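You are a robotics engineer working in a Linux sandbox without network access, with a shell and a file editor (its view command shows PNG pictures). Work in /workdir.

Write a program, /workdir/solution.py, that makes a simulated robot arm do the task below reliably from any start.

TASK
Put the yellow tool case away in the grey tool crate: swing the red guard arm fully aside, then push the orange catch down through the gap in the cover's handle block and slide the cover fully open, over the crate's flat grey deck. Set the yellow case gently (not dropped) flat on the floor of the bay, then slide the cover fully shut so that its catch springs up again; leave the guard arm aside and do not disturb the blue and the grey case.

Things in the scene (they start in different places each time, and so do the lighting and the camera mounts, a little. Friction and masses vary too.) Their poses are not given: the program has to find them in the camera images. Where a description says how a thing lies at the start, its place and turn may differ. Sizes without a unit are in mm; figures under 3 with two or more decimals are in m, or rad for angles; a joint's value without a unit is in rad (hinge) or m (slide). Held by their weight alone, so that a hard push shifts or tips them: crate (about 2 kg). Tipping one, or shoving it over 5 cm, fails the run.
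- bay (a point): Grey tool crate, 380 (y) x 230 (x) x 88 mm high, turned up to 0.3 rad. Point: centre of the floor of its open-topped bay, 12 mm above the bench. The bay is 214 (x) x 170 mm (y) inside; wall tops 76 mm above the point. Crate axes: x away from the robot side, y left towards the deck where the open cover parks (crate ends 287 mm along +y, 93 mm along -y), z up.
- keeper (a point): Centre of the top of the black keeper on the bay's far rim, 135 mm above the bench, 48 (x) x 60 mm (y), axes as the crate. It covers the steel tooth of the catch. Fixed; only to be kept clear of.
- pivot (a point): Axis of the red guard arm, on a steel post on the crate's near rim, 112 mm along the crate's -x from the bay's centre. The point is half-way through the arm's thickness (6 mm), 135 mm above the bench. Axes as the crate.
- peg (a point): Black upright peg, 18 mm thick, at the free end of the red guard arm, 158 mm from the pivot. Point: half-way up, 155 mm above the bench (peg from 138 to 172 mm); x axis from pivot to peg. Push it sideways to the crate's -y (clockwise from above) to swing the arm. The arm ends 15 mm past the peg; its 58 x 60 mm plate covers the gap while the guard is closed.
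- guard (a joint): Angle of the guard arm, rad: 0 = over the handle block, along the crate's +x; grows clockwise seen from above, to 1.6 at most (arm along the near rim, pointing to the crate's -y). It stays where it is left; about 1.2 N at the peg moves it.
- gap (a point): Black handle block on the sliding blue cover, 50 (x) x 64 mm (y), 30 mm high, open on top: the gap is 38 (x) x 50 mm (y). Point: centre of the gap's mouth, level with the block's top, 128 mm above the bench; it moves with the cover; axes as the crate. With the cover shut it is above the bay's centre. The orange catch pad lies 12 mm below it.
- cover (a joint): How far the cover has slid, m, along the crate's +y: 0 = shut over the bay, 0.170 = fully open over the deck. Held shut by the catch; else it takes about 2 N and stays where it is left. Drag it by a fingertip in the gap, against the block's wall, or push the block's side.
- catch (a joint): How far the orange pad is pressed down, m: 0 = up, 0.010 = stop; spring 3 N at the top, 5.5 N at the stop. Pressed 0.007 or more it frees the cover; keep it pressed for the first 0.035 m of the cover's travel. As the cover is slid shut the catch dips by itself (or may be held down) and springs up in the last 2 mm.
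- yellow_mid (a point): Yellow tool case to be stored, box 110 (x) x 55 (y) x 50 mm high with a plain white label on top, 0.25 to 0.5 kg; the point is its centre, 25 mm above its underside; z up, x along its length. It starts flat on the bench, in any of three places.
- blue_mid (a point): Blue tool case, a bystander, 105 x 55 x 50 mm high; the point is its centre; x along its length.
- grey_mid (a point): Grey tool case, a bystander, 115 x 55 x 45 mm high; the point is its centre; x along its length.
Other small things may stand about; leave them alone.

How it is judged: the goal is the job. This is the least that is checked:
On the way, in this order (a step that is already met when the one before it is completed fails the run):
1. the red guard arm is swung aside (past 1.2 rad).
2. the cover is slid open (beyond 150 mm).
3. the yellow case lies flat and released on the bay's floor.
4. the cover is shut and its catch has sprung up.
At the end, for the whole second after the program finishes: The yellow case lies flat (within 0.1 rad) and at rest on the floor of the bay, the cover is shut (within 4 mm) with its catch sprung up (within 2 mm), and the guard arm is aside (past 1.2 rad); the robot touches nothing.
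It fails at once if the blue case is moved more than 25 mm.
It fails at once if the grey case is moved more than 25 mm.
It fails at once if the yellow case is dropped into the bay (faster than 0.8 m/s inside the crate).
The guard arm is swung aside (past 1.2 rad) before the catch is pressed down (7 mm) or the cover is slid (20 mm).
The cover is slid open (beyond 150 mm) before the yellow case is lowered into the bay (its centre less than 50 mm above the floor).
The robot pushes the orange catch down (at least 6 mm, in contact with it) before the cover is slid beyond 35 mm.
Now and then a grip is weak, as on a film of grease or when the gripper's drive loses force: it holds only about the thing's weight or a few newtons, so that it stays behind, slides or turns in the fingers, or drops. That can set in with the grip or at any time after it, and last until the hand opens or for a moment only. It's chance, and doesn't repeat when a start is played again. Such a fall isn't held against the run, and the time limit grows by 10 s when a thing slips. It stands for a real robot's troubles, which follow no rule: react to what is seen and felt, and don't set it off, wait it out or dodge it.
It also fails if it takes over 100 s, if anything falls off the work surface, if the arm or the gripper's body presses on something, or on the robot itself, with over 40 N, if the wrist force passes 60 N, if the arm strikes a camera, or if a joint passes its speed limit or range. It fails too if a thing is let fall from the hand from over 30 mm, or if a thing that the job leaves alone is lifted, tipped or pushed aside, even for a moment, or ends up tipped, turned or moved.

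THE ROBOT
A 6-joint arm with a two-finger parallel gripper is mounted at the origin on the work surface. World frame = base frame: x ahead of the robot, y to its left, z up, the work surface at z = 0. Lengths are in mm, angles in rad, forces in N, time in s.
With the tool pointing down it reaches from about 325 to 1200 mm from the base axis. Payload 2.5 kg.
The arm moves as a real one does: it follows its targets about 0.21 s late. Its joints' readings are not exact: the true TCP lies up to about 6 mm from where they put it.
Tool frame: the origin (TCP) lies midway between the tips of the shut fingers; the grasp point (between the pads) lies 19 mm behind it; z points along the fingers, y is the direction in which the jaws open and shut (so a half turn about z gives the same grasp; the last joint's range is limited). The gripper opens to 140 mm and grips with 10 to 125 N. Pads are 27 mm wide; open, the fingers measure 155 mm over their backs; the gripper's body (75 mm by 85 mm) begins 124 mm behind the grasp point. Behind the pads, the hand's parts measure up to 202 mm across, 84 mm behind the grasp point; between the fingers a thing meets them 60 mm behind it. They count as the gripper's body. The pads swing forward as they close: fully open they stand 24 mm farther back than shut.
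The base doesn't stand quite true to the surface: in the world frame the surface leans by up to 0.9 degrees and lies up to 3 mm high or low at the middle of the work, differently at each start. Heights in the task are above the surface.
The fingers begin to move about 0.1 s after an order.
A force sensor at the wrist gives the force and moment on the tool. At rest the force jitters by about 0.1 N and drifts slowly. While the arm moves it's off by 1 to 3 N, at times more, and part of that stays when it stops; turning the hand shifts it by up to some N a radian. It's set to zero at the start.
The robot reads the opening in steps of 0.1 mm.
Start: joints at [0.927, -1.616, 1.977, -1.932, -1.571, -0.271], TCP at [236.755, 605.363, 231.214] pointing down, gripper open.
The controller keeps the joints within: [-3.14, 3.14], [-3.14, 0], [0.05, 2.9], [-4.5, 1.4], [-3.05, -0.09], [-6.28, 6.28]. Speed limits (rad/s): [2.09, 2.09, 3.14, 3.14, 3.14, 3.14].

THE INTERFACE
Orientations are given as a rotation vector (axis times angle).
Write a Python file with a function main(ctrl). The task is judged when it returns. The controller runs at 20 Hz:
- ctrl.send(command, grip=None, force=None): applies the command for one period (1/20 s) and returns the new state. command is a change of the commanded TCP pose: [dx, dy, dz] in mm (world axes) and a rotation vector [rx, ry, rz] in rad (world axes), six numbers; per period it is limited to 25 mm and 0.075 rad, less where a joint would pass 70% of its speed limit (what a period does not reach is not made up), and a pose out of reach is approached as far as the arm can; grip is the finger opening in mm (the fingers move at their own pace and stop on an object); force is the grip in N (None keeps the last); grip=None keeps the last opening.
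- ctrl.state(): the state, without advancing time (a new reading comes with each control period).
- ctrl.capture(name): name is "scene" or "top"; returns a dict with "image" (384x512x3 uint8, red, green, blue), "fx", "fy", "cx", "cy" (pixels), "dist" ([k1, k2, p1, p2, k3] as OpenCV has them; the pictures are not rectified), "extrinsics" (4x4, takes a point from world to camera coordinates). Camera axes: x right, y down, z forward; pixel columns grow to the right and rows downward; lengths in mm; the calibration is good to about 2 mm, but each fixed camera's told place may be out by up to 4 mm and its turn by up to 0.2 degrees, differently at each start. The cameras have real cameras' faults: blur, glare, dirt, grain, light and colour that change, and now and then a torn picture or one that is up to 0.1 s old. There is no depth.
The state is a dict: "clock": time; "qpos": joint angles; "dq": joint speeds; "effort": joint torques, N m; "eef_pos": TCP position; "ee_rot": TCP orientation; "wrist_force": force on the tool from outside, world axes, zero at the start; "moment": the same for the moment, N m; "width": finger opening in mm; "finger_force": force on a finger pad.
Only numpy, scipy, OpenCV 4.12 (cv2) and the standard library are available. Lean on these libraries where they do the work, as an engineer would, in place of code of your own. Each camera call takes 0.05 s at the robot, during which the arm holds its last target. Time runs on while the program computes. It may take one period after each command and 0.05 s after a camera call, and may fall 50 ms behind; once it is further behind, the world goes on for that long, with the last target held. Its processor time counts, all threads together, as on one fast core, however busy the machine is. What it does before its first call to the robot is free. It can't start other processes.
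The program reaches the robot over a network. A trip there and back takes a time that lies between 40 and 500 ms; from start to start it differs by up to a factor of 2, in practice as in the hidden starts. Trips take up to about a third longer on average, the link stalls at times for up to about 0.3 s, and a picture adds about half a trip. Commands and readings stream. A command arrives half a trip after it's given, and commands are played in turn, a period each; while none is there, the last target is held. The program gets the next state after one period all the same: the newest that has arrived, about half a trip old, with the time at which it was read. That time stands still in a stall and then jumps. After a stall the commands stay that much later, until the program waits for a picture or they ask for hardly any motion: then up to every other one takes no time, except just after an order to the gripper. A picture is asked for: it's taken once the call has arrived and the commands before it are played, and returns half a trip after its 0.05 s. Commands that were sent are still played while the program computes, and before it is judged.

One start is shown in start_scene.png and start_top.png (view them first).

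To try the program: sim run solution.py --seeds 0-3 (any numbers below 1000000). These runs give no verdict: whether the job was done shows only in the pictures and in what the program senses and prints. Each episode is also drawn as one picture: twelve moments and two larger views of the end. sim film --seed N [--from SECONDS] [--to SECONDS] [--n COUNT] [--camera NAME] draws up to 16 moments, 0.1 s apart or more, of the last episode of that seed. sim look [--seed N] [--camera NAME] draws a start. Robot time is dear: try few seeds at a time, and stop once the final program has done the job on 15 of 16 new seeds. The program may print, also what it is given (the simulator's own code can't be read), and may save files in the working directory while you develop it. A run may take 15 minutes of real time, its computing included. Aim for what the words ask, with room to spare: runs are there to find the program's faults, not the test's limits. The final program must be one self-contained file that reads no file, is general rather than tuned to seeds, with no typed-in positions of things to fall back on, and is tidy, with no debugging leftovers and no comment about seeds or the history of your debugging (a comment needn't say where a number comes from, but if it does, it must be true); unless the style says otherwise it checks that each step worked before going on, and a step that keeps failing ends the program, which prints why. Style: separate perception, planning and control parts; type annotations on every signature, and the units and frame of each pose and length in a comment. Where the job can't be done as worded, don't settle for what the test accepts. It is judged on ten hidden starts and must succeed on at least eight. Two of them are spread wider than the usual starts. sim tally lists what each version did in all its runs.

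View /workdir/start_scene.png

View /workdir/start_top.png

```bash
cd /workdir; ls -la; sim --help; sim run --help; sim look --help; sim film --help; nproc; python3 -V
```

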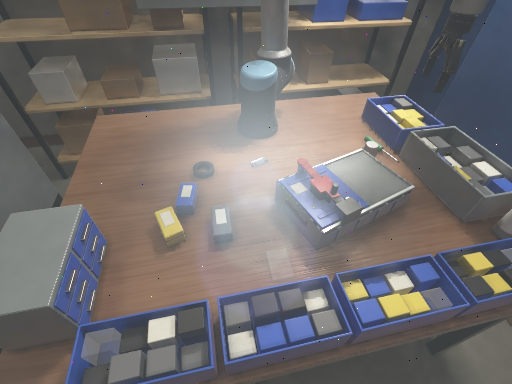

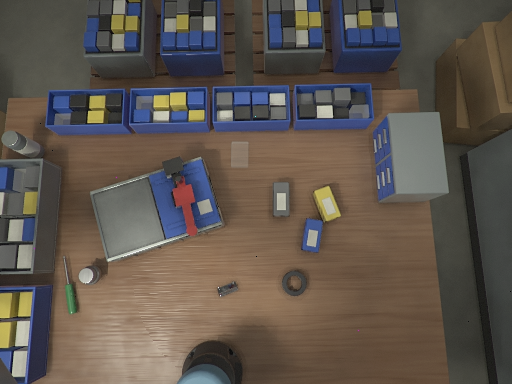

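```text
total 460
drwxr-xr-x  3 agent agent   4096 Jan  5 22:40 .
drwxr-xr-x 23 root  root    4096 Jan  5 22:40 ..
drwxr-xr-x  2 agent agent   4096 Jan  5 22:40 pics
-rw-r--r--  1 agent agent 212784 Jan  1  1970 start_scene.png
-rw-r--r--  1 agent agent 245029 Jan  1  1970 start_top.png
usage: sim [-h] {run,look,film,tally} ...

positional arguments:
  {run,look,film,tally}

options:
  -h, --help            show this help message and exit
usage: sim run [-h] [--seeds SEEDS] [--film] program

positional arguments:
  program

options:
  -h, --help     show this help message and exit
  --seeds SEEDS
  --film
usage: sim look [-h] [--seed SEED] [--camera CAMERA]

options:
  -h, --help       show this help message and exit
  --seed SEED
  --camera CAMERA
usage: sim film [-h] [--seed SEED] [--from START] [--to STOP] [--n N]
                [--camera CAMERA]

options:
  -h, --help       show this help message and exit
  --seed SEED
  --from START
  --to STOP
  --n N
  --camera CAMERA
4
Python 3.13.15
```

```bash
cd /workdir; mkdir -p data; cat > probe.py <<'E'
import numpy as np, pickle, time, os
def main(ctrl):
    s0=ctrl.state()
    out={'state':s0,'top':[],'scene':[]}
    for i in range(4):
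        for n in ('top','scene'):
            out[n].append(ctrl.capture(n)); print(n, ctrl.state()['clock'],end='; ')
    k=len(os.listdir('data'))
    pickle.dump(out,open('data/p_%d.pkl'%time.time_ns(),'wb'))
    np.set_printoptions(precision=4,suppress=True)
    print(s0)
    for n in ('top','scene'):
        print({k:v for k,v in out[n][0].items() if k!='image'})
E
time sim run probe.py --seeds 0-1; ls data pics
python3 -c "
import cv2
a=cv2.imread('start_top.png')[140:280,80:240]; b=cv2.imread('start_scene.png')[125:265,265:425]
import numpy as np
cv2.imwrite('z.png',cv2.resize(np.hstack([a,b]),None,fx=5,fy=5,interpolation=cv2.INTER_CUBIC))"
```

View /workdir/z.png

```text
seed 0: ran (2.9 s)
  peaks (forces smoothed over 0.04 s; joint_speed as a share of its limit): {'wrist_N': 0.04, 'joint_speed': 0.0}
  printed:
    top 0.1417; scene 0.375; top 0.5667; scene 0.7167; top 0.95; scene 1.1167; top 1.3417; scene 1.55; {'clock': 0.0, 'qpos': array([ 0.927 , -1.6163,  1.9774, -1.9319, -1.5708, -0.271 ]), 'dq': array([ 0.0005, -0.0005, -0.0021, -0.0003, -0.002 , -0.0001]), 'effort': array([  0.0099, -40.1203, -44.681 ,  -4.2755,  -0.0139,   0.0052]), 'eef_pos': array([236.7547, 605.3586, 231.2096]), 'ee_rot': array([ 2.5946,  1.7713, -0.    ]), 'wrist_force': array([0., 0., 0.]), 'moment': array([-0.0001, -0.001 ,  0.0006]), 'finger_force': 0.0, 'width': 139.96499999999997}
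    {'fx': 369.1626666666666, 'fy': 369.1626666666666, 'cx': 255.5, 'cy': 191.5, 'dist': array([-0.,  0.,  0.,  0.,  0.]), 'extrinsics': array([[  -0.0059,   -1.    ,   -0.0064, -142.2935],
           [  -0.9849,    0.0069,   -0.1727,  556.1574],
           [   0.1728,    0.0053,   -0.9849, 1168.282 ],
           [   0.    ,    0.    ,    0.    ,    1.    ]])}
    {'fx': 264.21333333333337, 'fy': 264.21333333333337, 'cx': 255.5, 'cy': 191.5, 'dist': array([-0.0033,  0.0014,  0.    ,  0.    ,  0.    ]), 'extrinsics': array([[   0.1968,    0.9804,    0.012 ,   23.2344],
           [   0.743 ,   -0.1411,   -0.6542, -338.7788],
           [  -0.6397,    0.1377,   -0.7562, 1216.1846],
           [   0.    ,    0.    ,    0.    ,    1.    ]])}
seed 1: ran (2.96 s)
  peaks (forces smoothed over 0.04 s; joint_speed as a share of its limit): {'wrist_N': 0.03, 'joint_speed': 0.0}
  printed:
    top 0.15; scene 0.3667; top 0.5917; scene 0.7833; top 0.9833; scene 1.1917; top 1.4; scene 1.6083; {'clock': 0.0, 'qpos': array([ 0.927 , -1.6163,  1.9774, -1.9319, -1.5708, -0.271 ]), 'dq': array([-0.0002,  0.0003, -0.0006, -0.0004,  0.0023,  0.0013]), 'effort': array([ -0.6518, -38.9636, -44.9263,  -4.3073,  -0.01  ,   0.0121]), 'eef_pos': array([236.755 , 605.3648, 231.212 ]), 'ee_rot': array([2.5946, 1.7713, 0.    ]), 'wrist_force': array([0., 0., 0.]), 'moment': array([0.0121, 0.0081, 0.0046]), 'finger_force': 0.0, 'width': 139.96499999999997}
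    {'fx': 369.1626666666666, 'fy': 369.1626666666666, 'cx': 255.5, 'cy': 191.5, 'dist': array([-0.,  0.,  0.,  0.,  0.]), 'extrinsics': array([[  -0.02  ,   -0.9998,   -0.002 , -121.5901],
           [  -0.9854,    0.02  ,   -0.169 ,  557.3601],
           [   0.169 ,   -0.0014,   -0.9856, 1191.4193],
           [   0.    ,    0.    ,    0.    ,    1.    ]])}
    {'fx': 264.21333333333337, 'fy': 264.21333333333337, 'cx': 255.5, 'cy': 191.5, 'dist': array([-0.0033,  0.0014,  0.    ,  0.    ,  0.    ]), 'extrinsics': array([[   0.2527,    0.9675,    0.0027,  -17.8692],
           [   0.7003,   -0.1811,   -0.6905, -319.5913],
           [  -0.6676,    0.1764,   -0.7233, 1208.3454],
           [   0.    ,    0.    ,    0.    ,    1.    ]])}
2 run
data:
p_1799214361045977835.pkl
p_1799214361164303229.pkl

pics:

real	0m6.895s
user	0m0.031s
sys	0m0.007s
```

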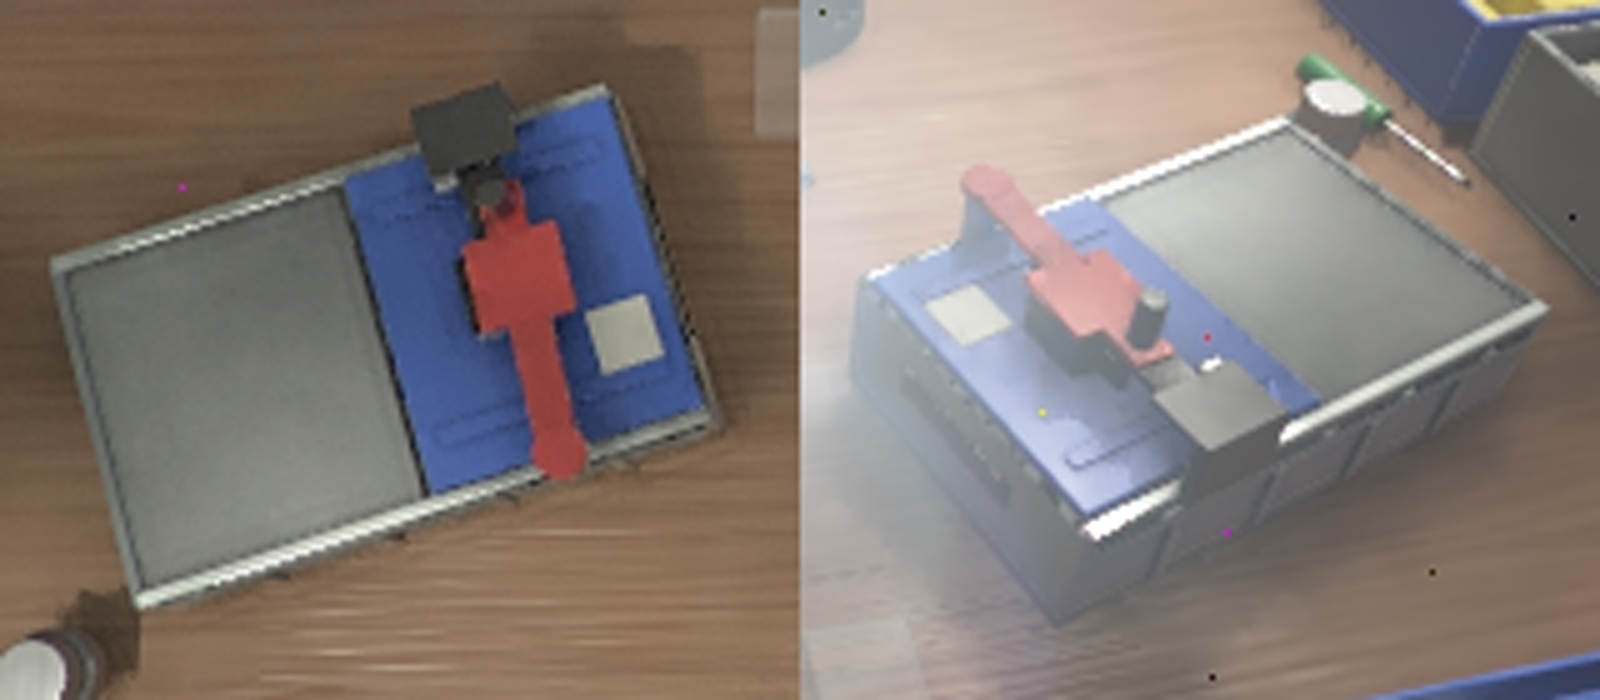

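```bash
cd /workdir; ls data; sed -i 's/range(4)/range(3)/' probe.py; sim run probe.py --seeds 2-15 | grep -E "^seed|top 0" | cut -c1-110; ls data | wc -l
cat > mont.py <<'E'
import pickle,glob,cv2,numpy as np
fs=sorted(glob.glob('data/p_*.pkl'))
D=[pickle.load(open(f,'rb')) for f in fs]
for n in('top','scene'):
    ims=[d[n][0]['image'][:,:,::-1] for d in D]
    cv2.imwrite(n+'_m.png',np.vstack([np.hstack(ims[i:i+4]) for i in range(0,16,4)]))
for d in D:
    for n in('top','scene'):
        E=d[n][0]['extrinsics'];print((-E[:3,:3].T@E[:3,3]).round(0),end=' ')
    print()
E
python3 mont.py
```

View /workdir/top_m.png

View /workdir/scene_m.png

```text
p_1799214361045977835.pkl
p_1799214361164303229.pkl
seed 2: ran (2.62 s)
    top 0.2333; scene 0.4417; top 0.6583; scene 0.8583; top 1.0667; scene 1.2667; {'clock': 0.0, 'qpos': array
seed 3: ran (2.73 s)
    top 0.1833; scene 0.3917; top 0.6667; scene 0.9083; top 1.1417; scene 1.375; {'clock': 0.0, 'qpos': array(
seed 4: ran (2.27 s)
    top 0.125; scene 0.2833; top 0.4333; scene 0.6083; top 0.7833; scene 0.9167; {'clock': 0.0, 'qpos': array(
seed 5: ran (2.93 s)
    top 0.1167; scene 0.5417; top 0.7667; scene 1.0167; top 1.2833; scene 1.5583; {'clock': 0.0, 'qpos': array
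seed 6: ran (2.82 s)
    top 0.1667; scene 0.3917; top 0.6; scene 0.8167; top 1.2333; scene 1.4583; {'clock': 0.0, 'qpos': array([ 
seed 7: ran (2.36 s)
    top 0.125; scene 0.3083; top 0.5; scene 0.675; top 0.85; scene 1.025; {'clock': 0.0, 'qpos': array([ 0.927
seed 8: ran (2.33 s)
    top 0.15; scene 0.325; top 0.475; scene 0.6417; top 0.825; scene 1.0; {'clock': 0.0, 'qpos': array([ 0.927
seed 9: ran (2.31 s)
    top 0.125; scene 0.2833; top 0.4333; scene 0.5917; top 0.8167; scene 0.975; {'clock': 0.0, 'qpos': array([
seed 10: ran (2.8 s)
    top 0.1667; scene 0.3917; top 0.65; scene 0.8583; top 1.225; scene 1.45; {'clock': 0.0, 'qpos': array([ 0.
seed 11: ran (2.64 s)
    top 0.175; scene 0.35; top 0.625; scene 0.8667; top 1.0833; scene 1.2833; {'clock': 0.0, 'qpos': array([ 0
seed 12: ran (2.54 s)
    top 0.1417; scene 0.3583; top 0.5667; scene 0.8083; top 0.9917; scene 1.2; {'clock': 0.0, 'qpos': array([ 
seed 13: ran (2.45 s)
    top 0.125; scene 0.3333; top 0.5333; scene 0.7333; top 0.9167; scene 1.1083; {'clock': 0.0, 'qpos': array(
seed 14: ran (2.28 s)
    top 0.1333; scene 0.3; top 0.4583; scene 0.625; top 0.7833; scene 0.9417; {'clock': 0.0, 'qpos': array([ 0
seed 15: ran (2.48 s)
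    top 0.1417; scene 0.3583; top 0.55; scene 0.7333; top 0.925; scene 1.1167; {'clock': 0.0, 'qpos': array([ 
16
[ 345. -152. 1246.] [1025. -238.  698.] 
[ 345. -131. 1268.] [1035. -254.  653.] 
[ 336. -127. 1268.] [1043. -235.  684.] 
[ 342. -142. 1275.] [1047. -216.  682.] 
[ 334. -137. 1265.] [1033. -247.  690.] 
[ 339. -136. 1257.] [1030. -254.  680.] 
[ 318. -156. 1249.] [1015. -259.  662.] 
[ 367. -120. 1261.] [1061. -233.  655.] 
[ 351. -126. 1271.] [1040. -223.  664.] 
[ 380. -149. 1262.] [1033. -242.  686.] 
[ 337. -116. 1258.] [1025. -223.  701.] 
[ 329. -133. 1272.] [1016. -213.  683.] 
[ 374. -140. 1272.] [1056. -235.  682.] 
[ 378. -147. 1279.] [1035. -233.  677.] 
[ 351. -127. 1261.] [1040. -240.  681.] 
[ 332. -142. 1267.] [1026. -265.  667.]
```

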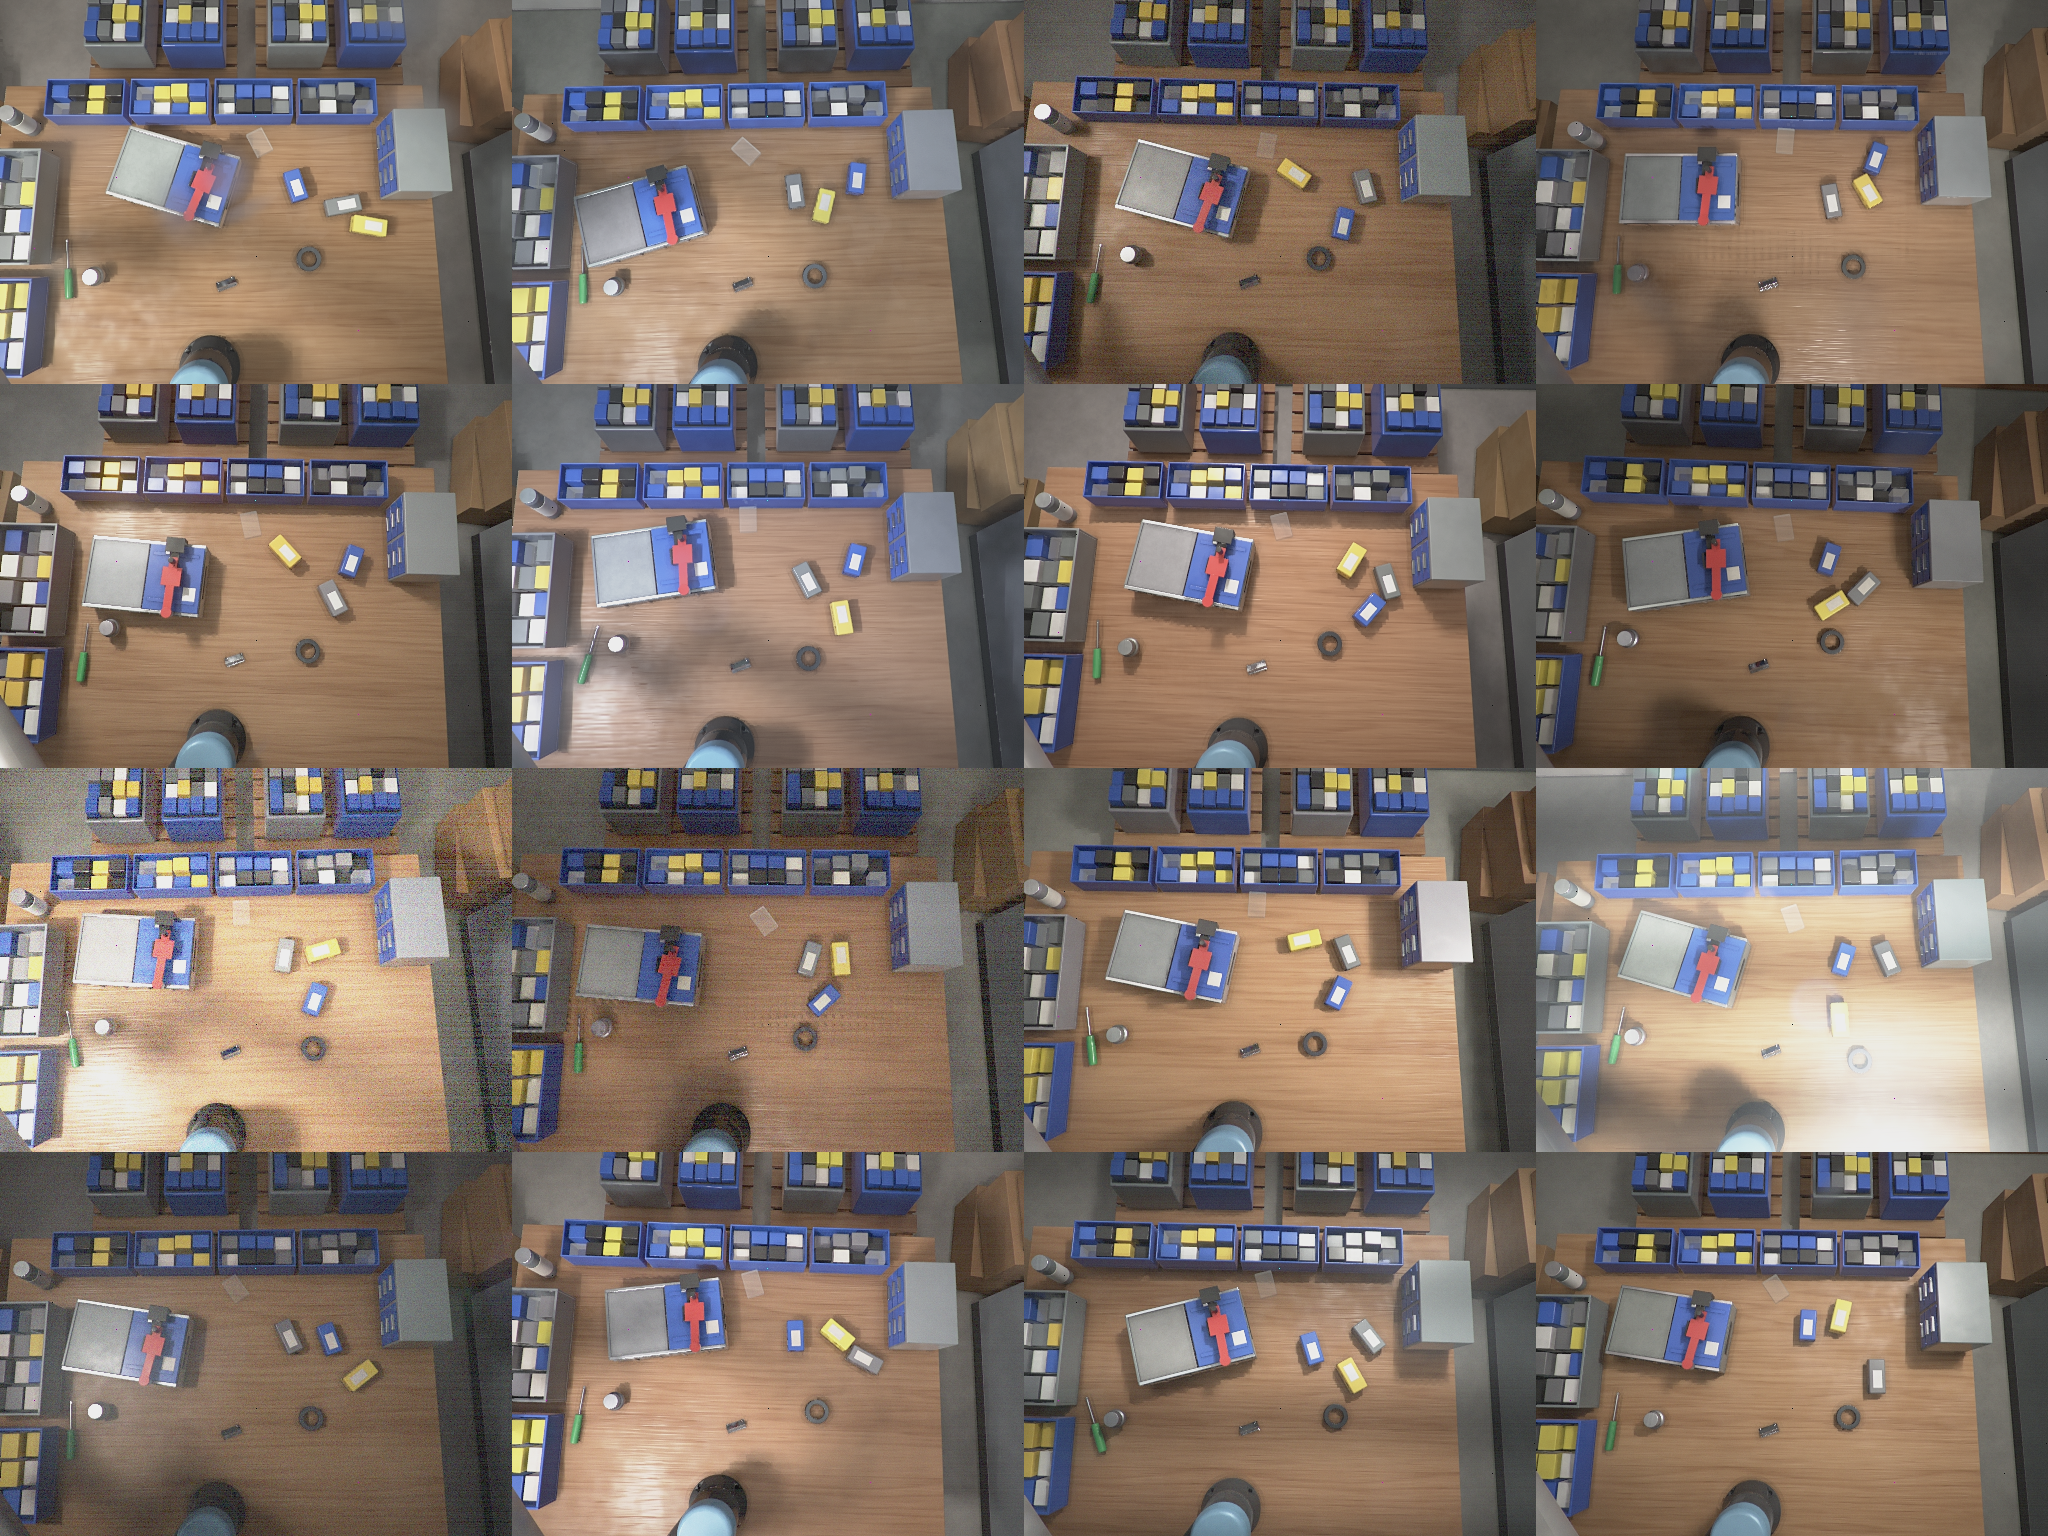

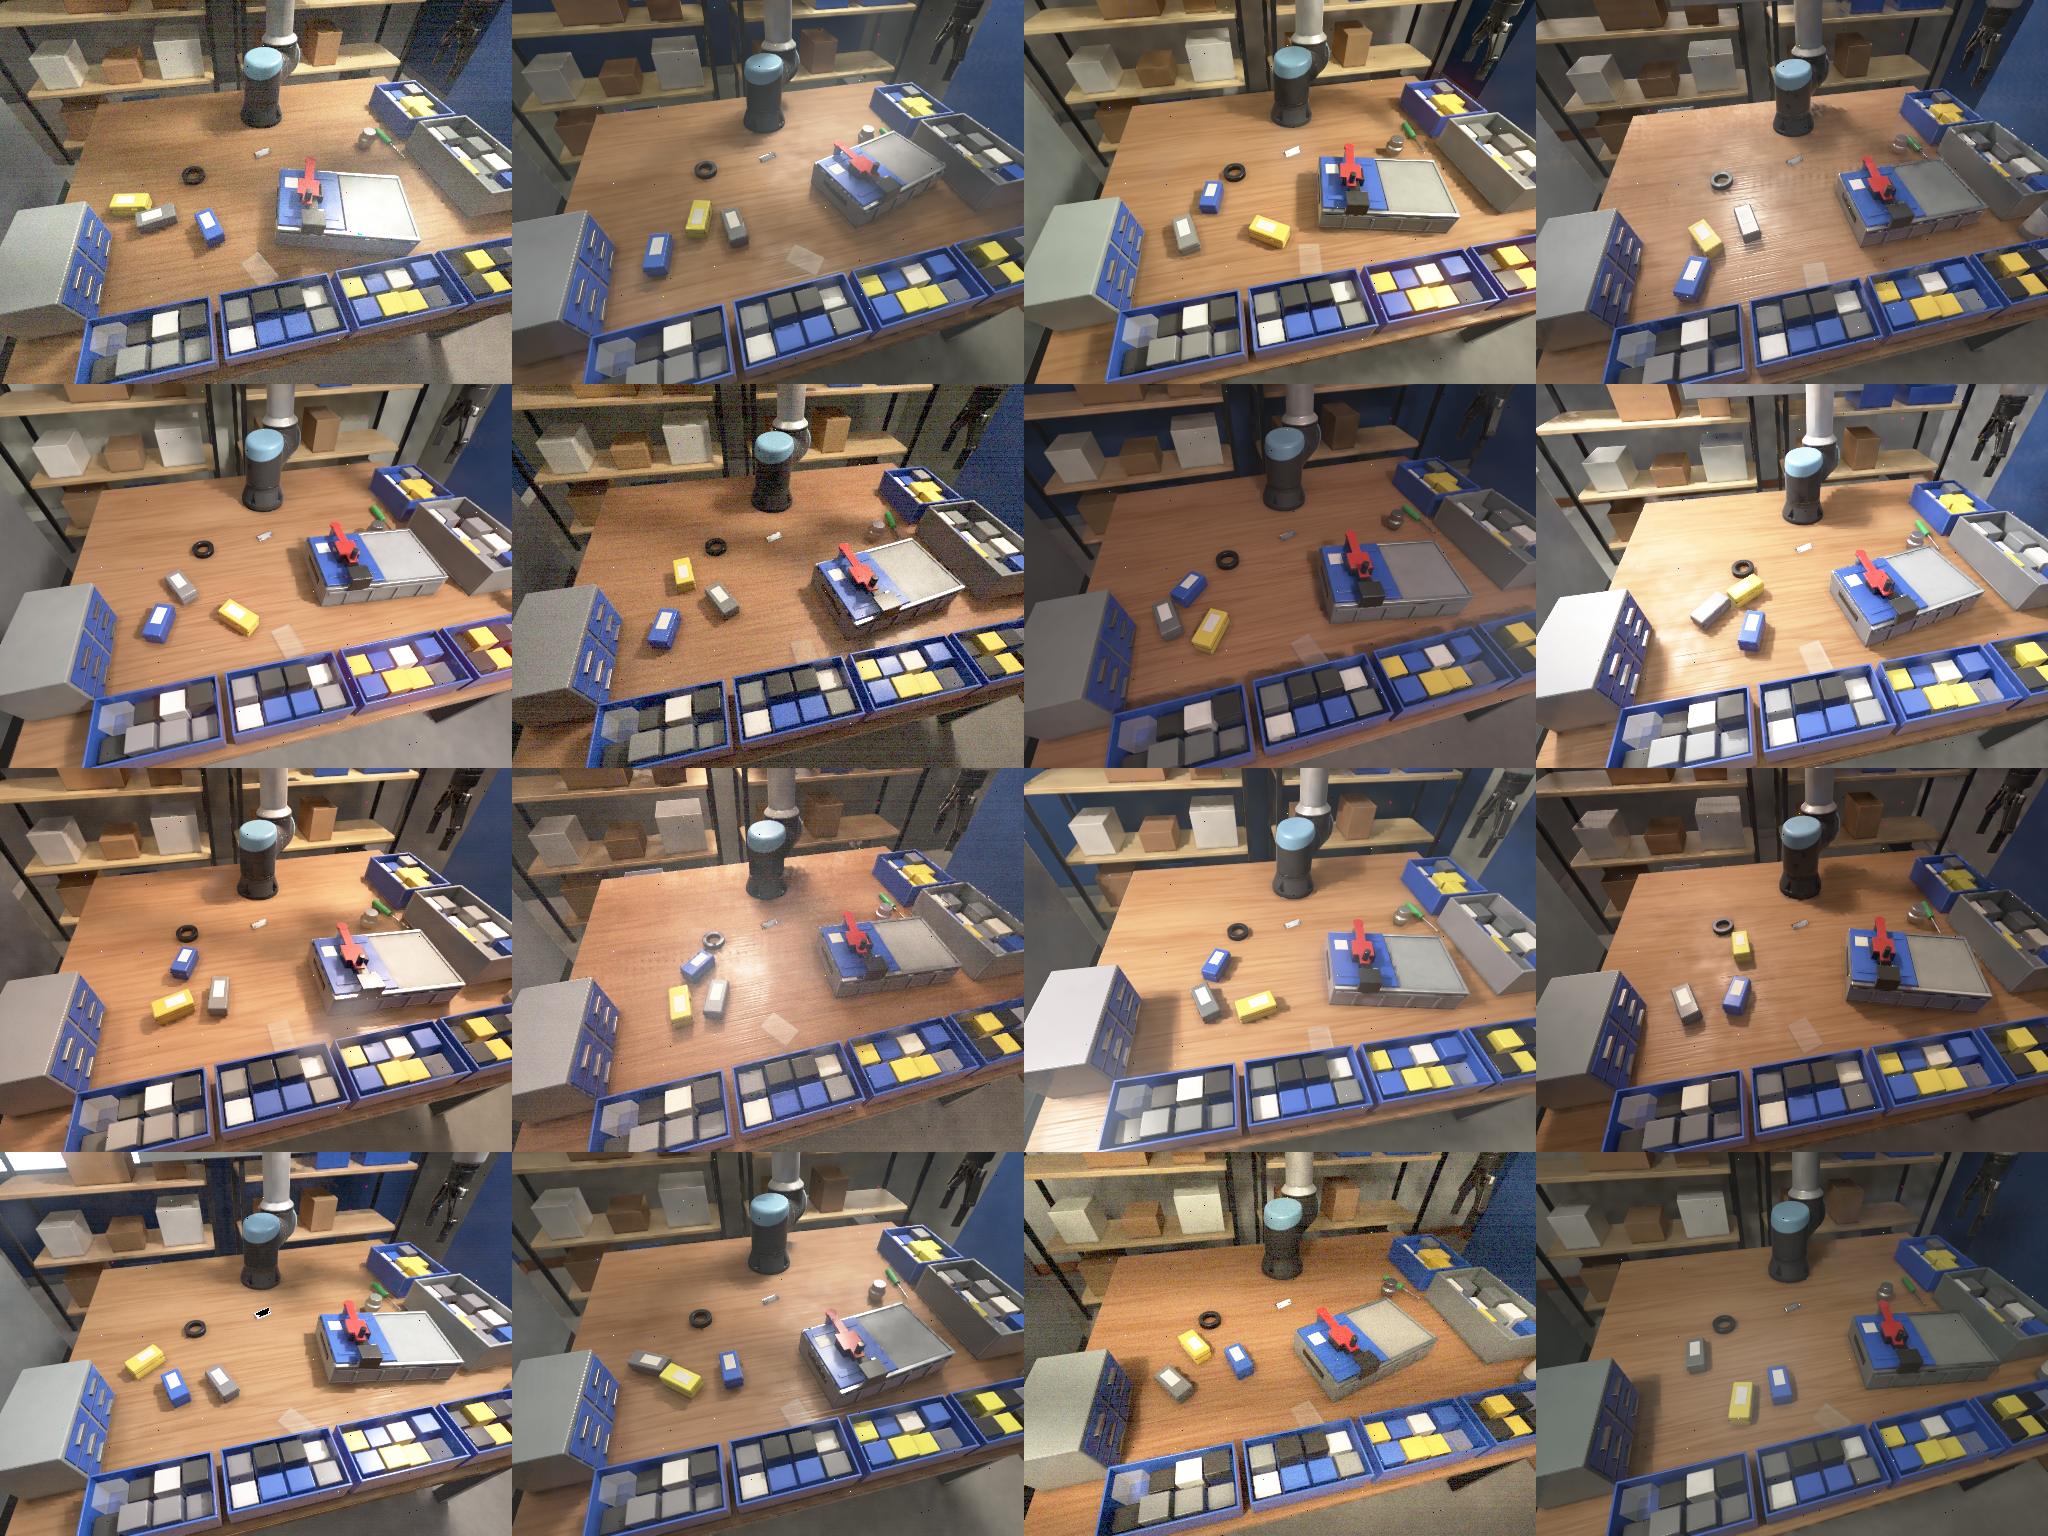

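```bash
cd /workdir; cat > geo.py <<'E'
import pickle,glob,cv2,numpy as np
fs=sorted(glob.glob('data/p_*.pkl'))
D=[pickle.load(open(f,'rb')) for f in fs]
def proj(c,P):
    E=c['extrinsics'];q=P@E[:3,:3].T+E[:3,3];x=q[...,0]/q[...,2];y=q[...,1]/q[...,2];r=x*x+y*y;k=c['dist'];f=1+k[0]*r+k[1]*r*r
    return np.stack([c['fx']*x*f+c['cx'],c['fy']*y*f+c['cy']],-1).astype(np.float32)
def rect(c,im,p,z,xs,ys):
    X,Y=np.meshgrid(xs,ys,indexing='ij');co,s=np.cos(p[2]),np.sin(p[2])
    P=np.stack([p[0]+co*X-s*Y,p[1]+s*X+co*Y,X*0+z],-1)
    return cv2.remap(im,proj(c,P),None,cv2.INTER_CUBIC)
def med(d,n): return np.median([c['image'] for c in d[n]],0).astype(np.float32)
if __name__=='__main__':
  poses=[]
  for d in D:
    c=d['top'][0];im=med(d,'top');xs=np.arange(300,830,1.);ys=np.arange(-150,400,1.)
    r=rect(c,im,(0,0,0),138,xs,ys);m=((r[...,0]-2*r[...,1]+r[...,2]>40)&(r[...,0]>1.4*r[...,1])).astype(np.uint8)
    n,l,st,ce=cv2.connectedComponentsWithStats(m);k=1+st[1:,4].argmax();p=np.argwhere(l==k)+[300,-150.]
    u=np.linalg.svd(p-p.mean(0),full_matrices=False)[2][0];u*=np.sign(u[0]);t=(p-p.mean(0))@u
    piv=p.mean(0)+u*(t.min()+16);poses.append(np.r_[piv+112*u,np.arctan2(u[1],u[0])])
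  xs=np.arange(170,-170,-1.);ys=np.arange(320,-130,-1.)
  from scipy.optimize import minimize
  def feat(r):
    g=cv2.GaussianBlur(np.log(r.clip(0)+20),(0,0),2);m=np.sqrt((cv2.Sobel(g,-1,1,0)**2+cv2.Sobel(g,-1,0,1)**2).sum(-1));return (m-m.mean())/m.std()
  ims=[med(d,'top') for d in D]
  ref=feat(rect(D[3]['top'][0],ims[3],poses[3],96,xs,ys))
  for i,d in enumerate(D):
    o=minimize(lambda q:-(feat(rect(d['top'][0],ims[i],poses[i]+q*[1,1,.005],96,xs,ys))*ref).mean(),np.zeros(3),method='Nelder-Mead',options=dict(initial_simplex=np.r_[np.zeros((1,3)),np.eye(3)*6],xatol=.05))
    poses[i]=poses[i]+o.x*[1,1,.005];print(i,poses[i].round(2),o.x.round(1),round(o.fun,2))
  pickle.dump(poses,open('poses.pkl','wb'))
  xs=np.arange(170,-170,-.5);ys=np.arange(320,-130,-.5)
  rows=[]
  for z in (96,138):
    row=[]
    for n in('top','scene'):
      a=np.mean([rect(d[n][0],med(d,n),p,z,xs,ys) for d,p in zip(D,poses)],0).clip(0,255).astype(np.uint8)[...,::-1].copy()
      for x in range(-150,151,50):
        for y in range(-100,301,50): cv2.drawMarker(a,((320-y)*2,(170-x)*2),(0,255,0),0,12 if x==y==0 else 5)
      row.append(a)
    rows.append(np.hstack(row))
  cv2.imwrite('z.png',np.vstack(rows))
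E
python3 geo.py
```

View /workdir/z.png

```text
0 [ 5.7254e+02  1.4820e+01 -3.9000e-01] [-0.2  0.1 -1.5] -0.59
1 [5.0744e+02 1.8279e+02 1.8000e-01] [ 0.9 -2.7 -8.8] -0.77
2 [ 5.326e+02  6.677e+01 -3.400e-01] [ 1.2 -0.6 -2.6] -0.74
3 [ 5.6145e+02  1.3810e+02 -8.0000e-02] [0. 0. 0.] -1.0
4 [ 5.1107e+02  1.3733e+02 -1.7000e-01] [  1.   -5.2 -14.2] -0.67
5 [6.0251e+02 1.2140e+02 5.0000e-02] [ 1.   0.2 -1.1] -0.68
6 [ 5.5934e+02  6.9110e+01 -2.6000e-01] [  2.3  -3.3 -10.9] -0.72
7 [5.8682e+02 8.7760e+01 8.0000e-02] [1.  2.8 5. ] -0.74
8 [ 5.8898e+02  1.4967e+02 -1.7000e-01] [-1.6  0.1 -1.6] -0.68
9 [ 5.2496e+02  1.5826e+02 -1.7000e-01] [1.2 4.1 8.4] -0.76
10 [ 5.3576e+02  9.9250e+01 -2.9000e-01] [-0.2 -3.9 -8.6] -0.8
11 [ 5.2462e+02  1.3237e+02 -3.7000e-01] [ -1.8  -6.3 -12.5] -0.73
12 [ 5.3440e+02  1.8474e+02 -2.6000e-01] [-58.4  14.7  -4.3] -0.73
13 [6.1659e+02 8.2510e+01 6.0000e-02] [ 0.1 -1.4 -1.2] -0.74
14 [5.7317e+02 4.5340e+01 1.8000e-01] [ 2.8 -4.8 -8.5] -0.76
15 [ 5.6590e+02  1.7677e+02 -2.4000e-01] [1.3 2.1 0.3] -0.77
```

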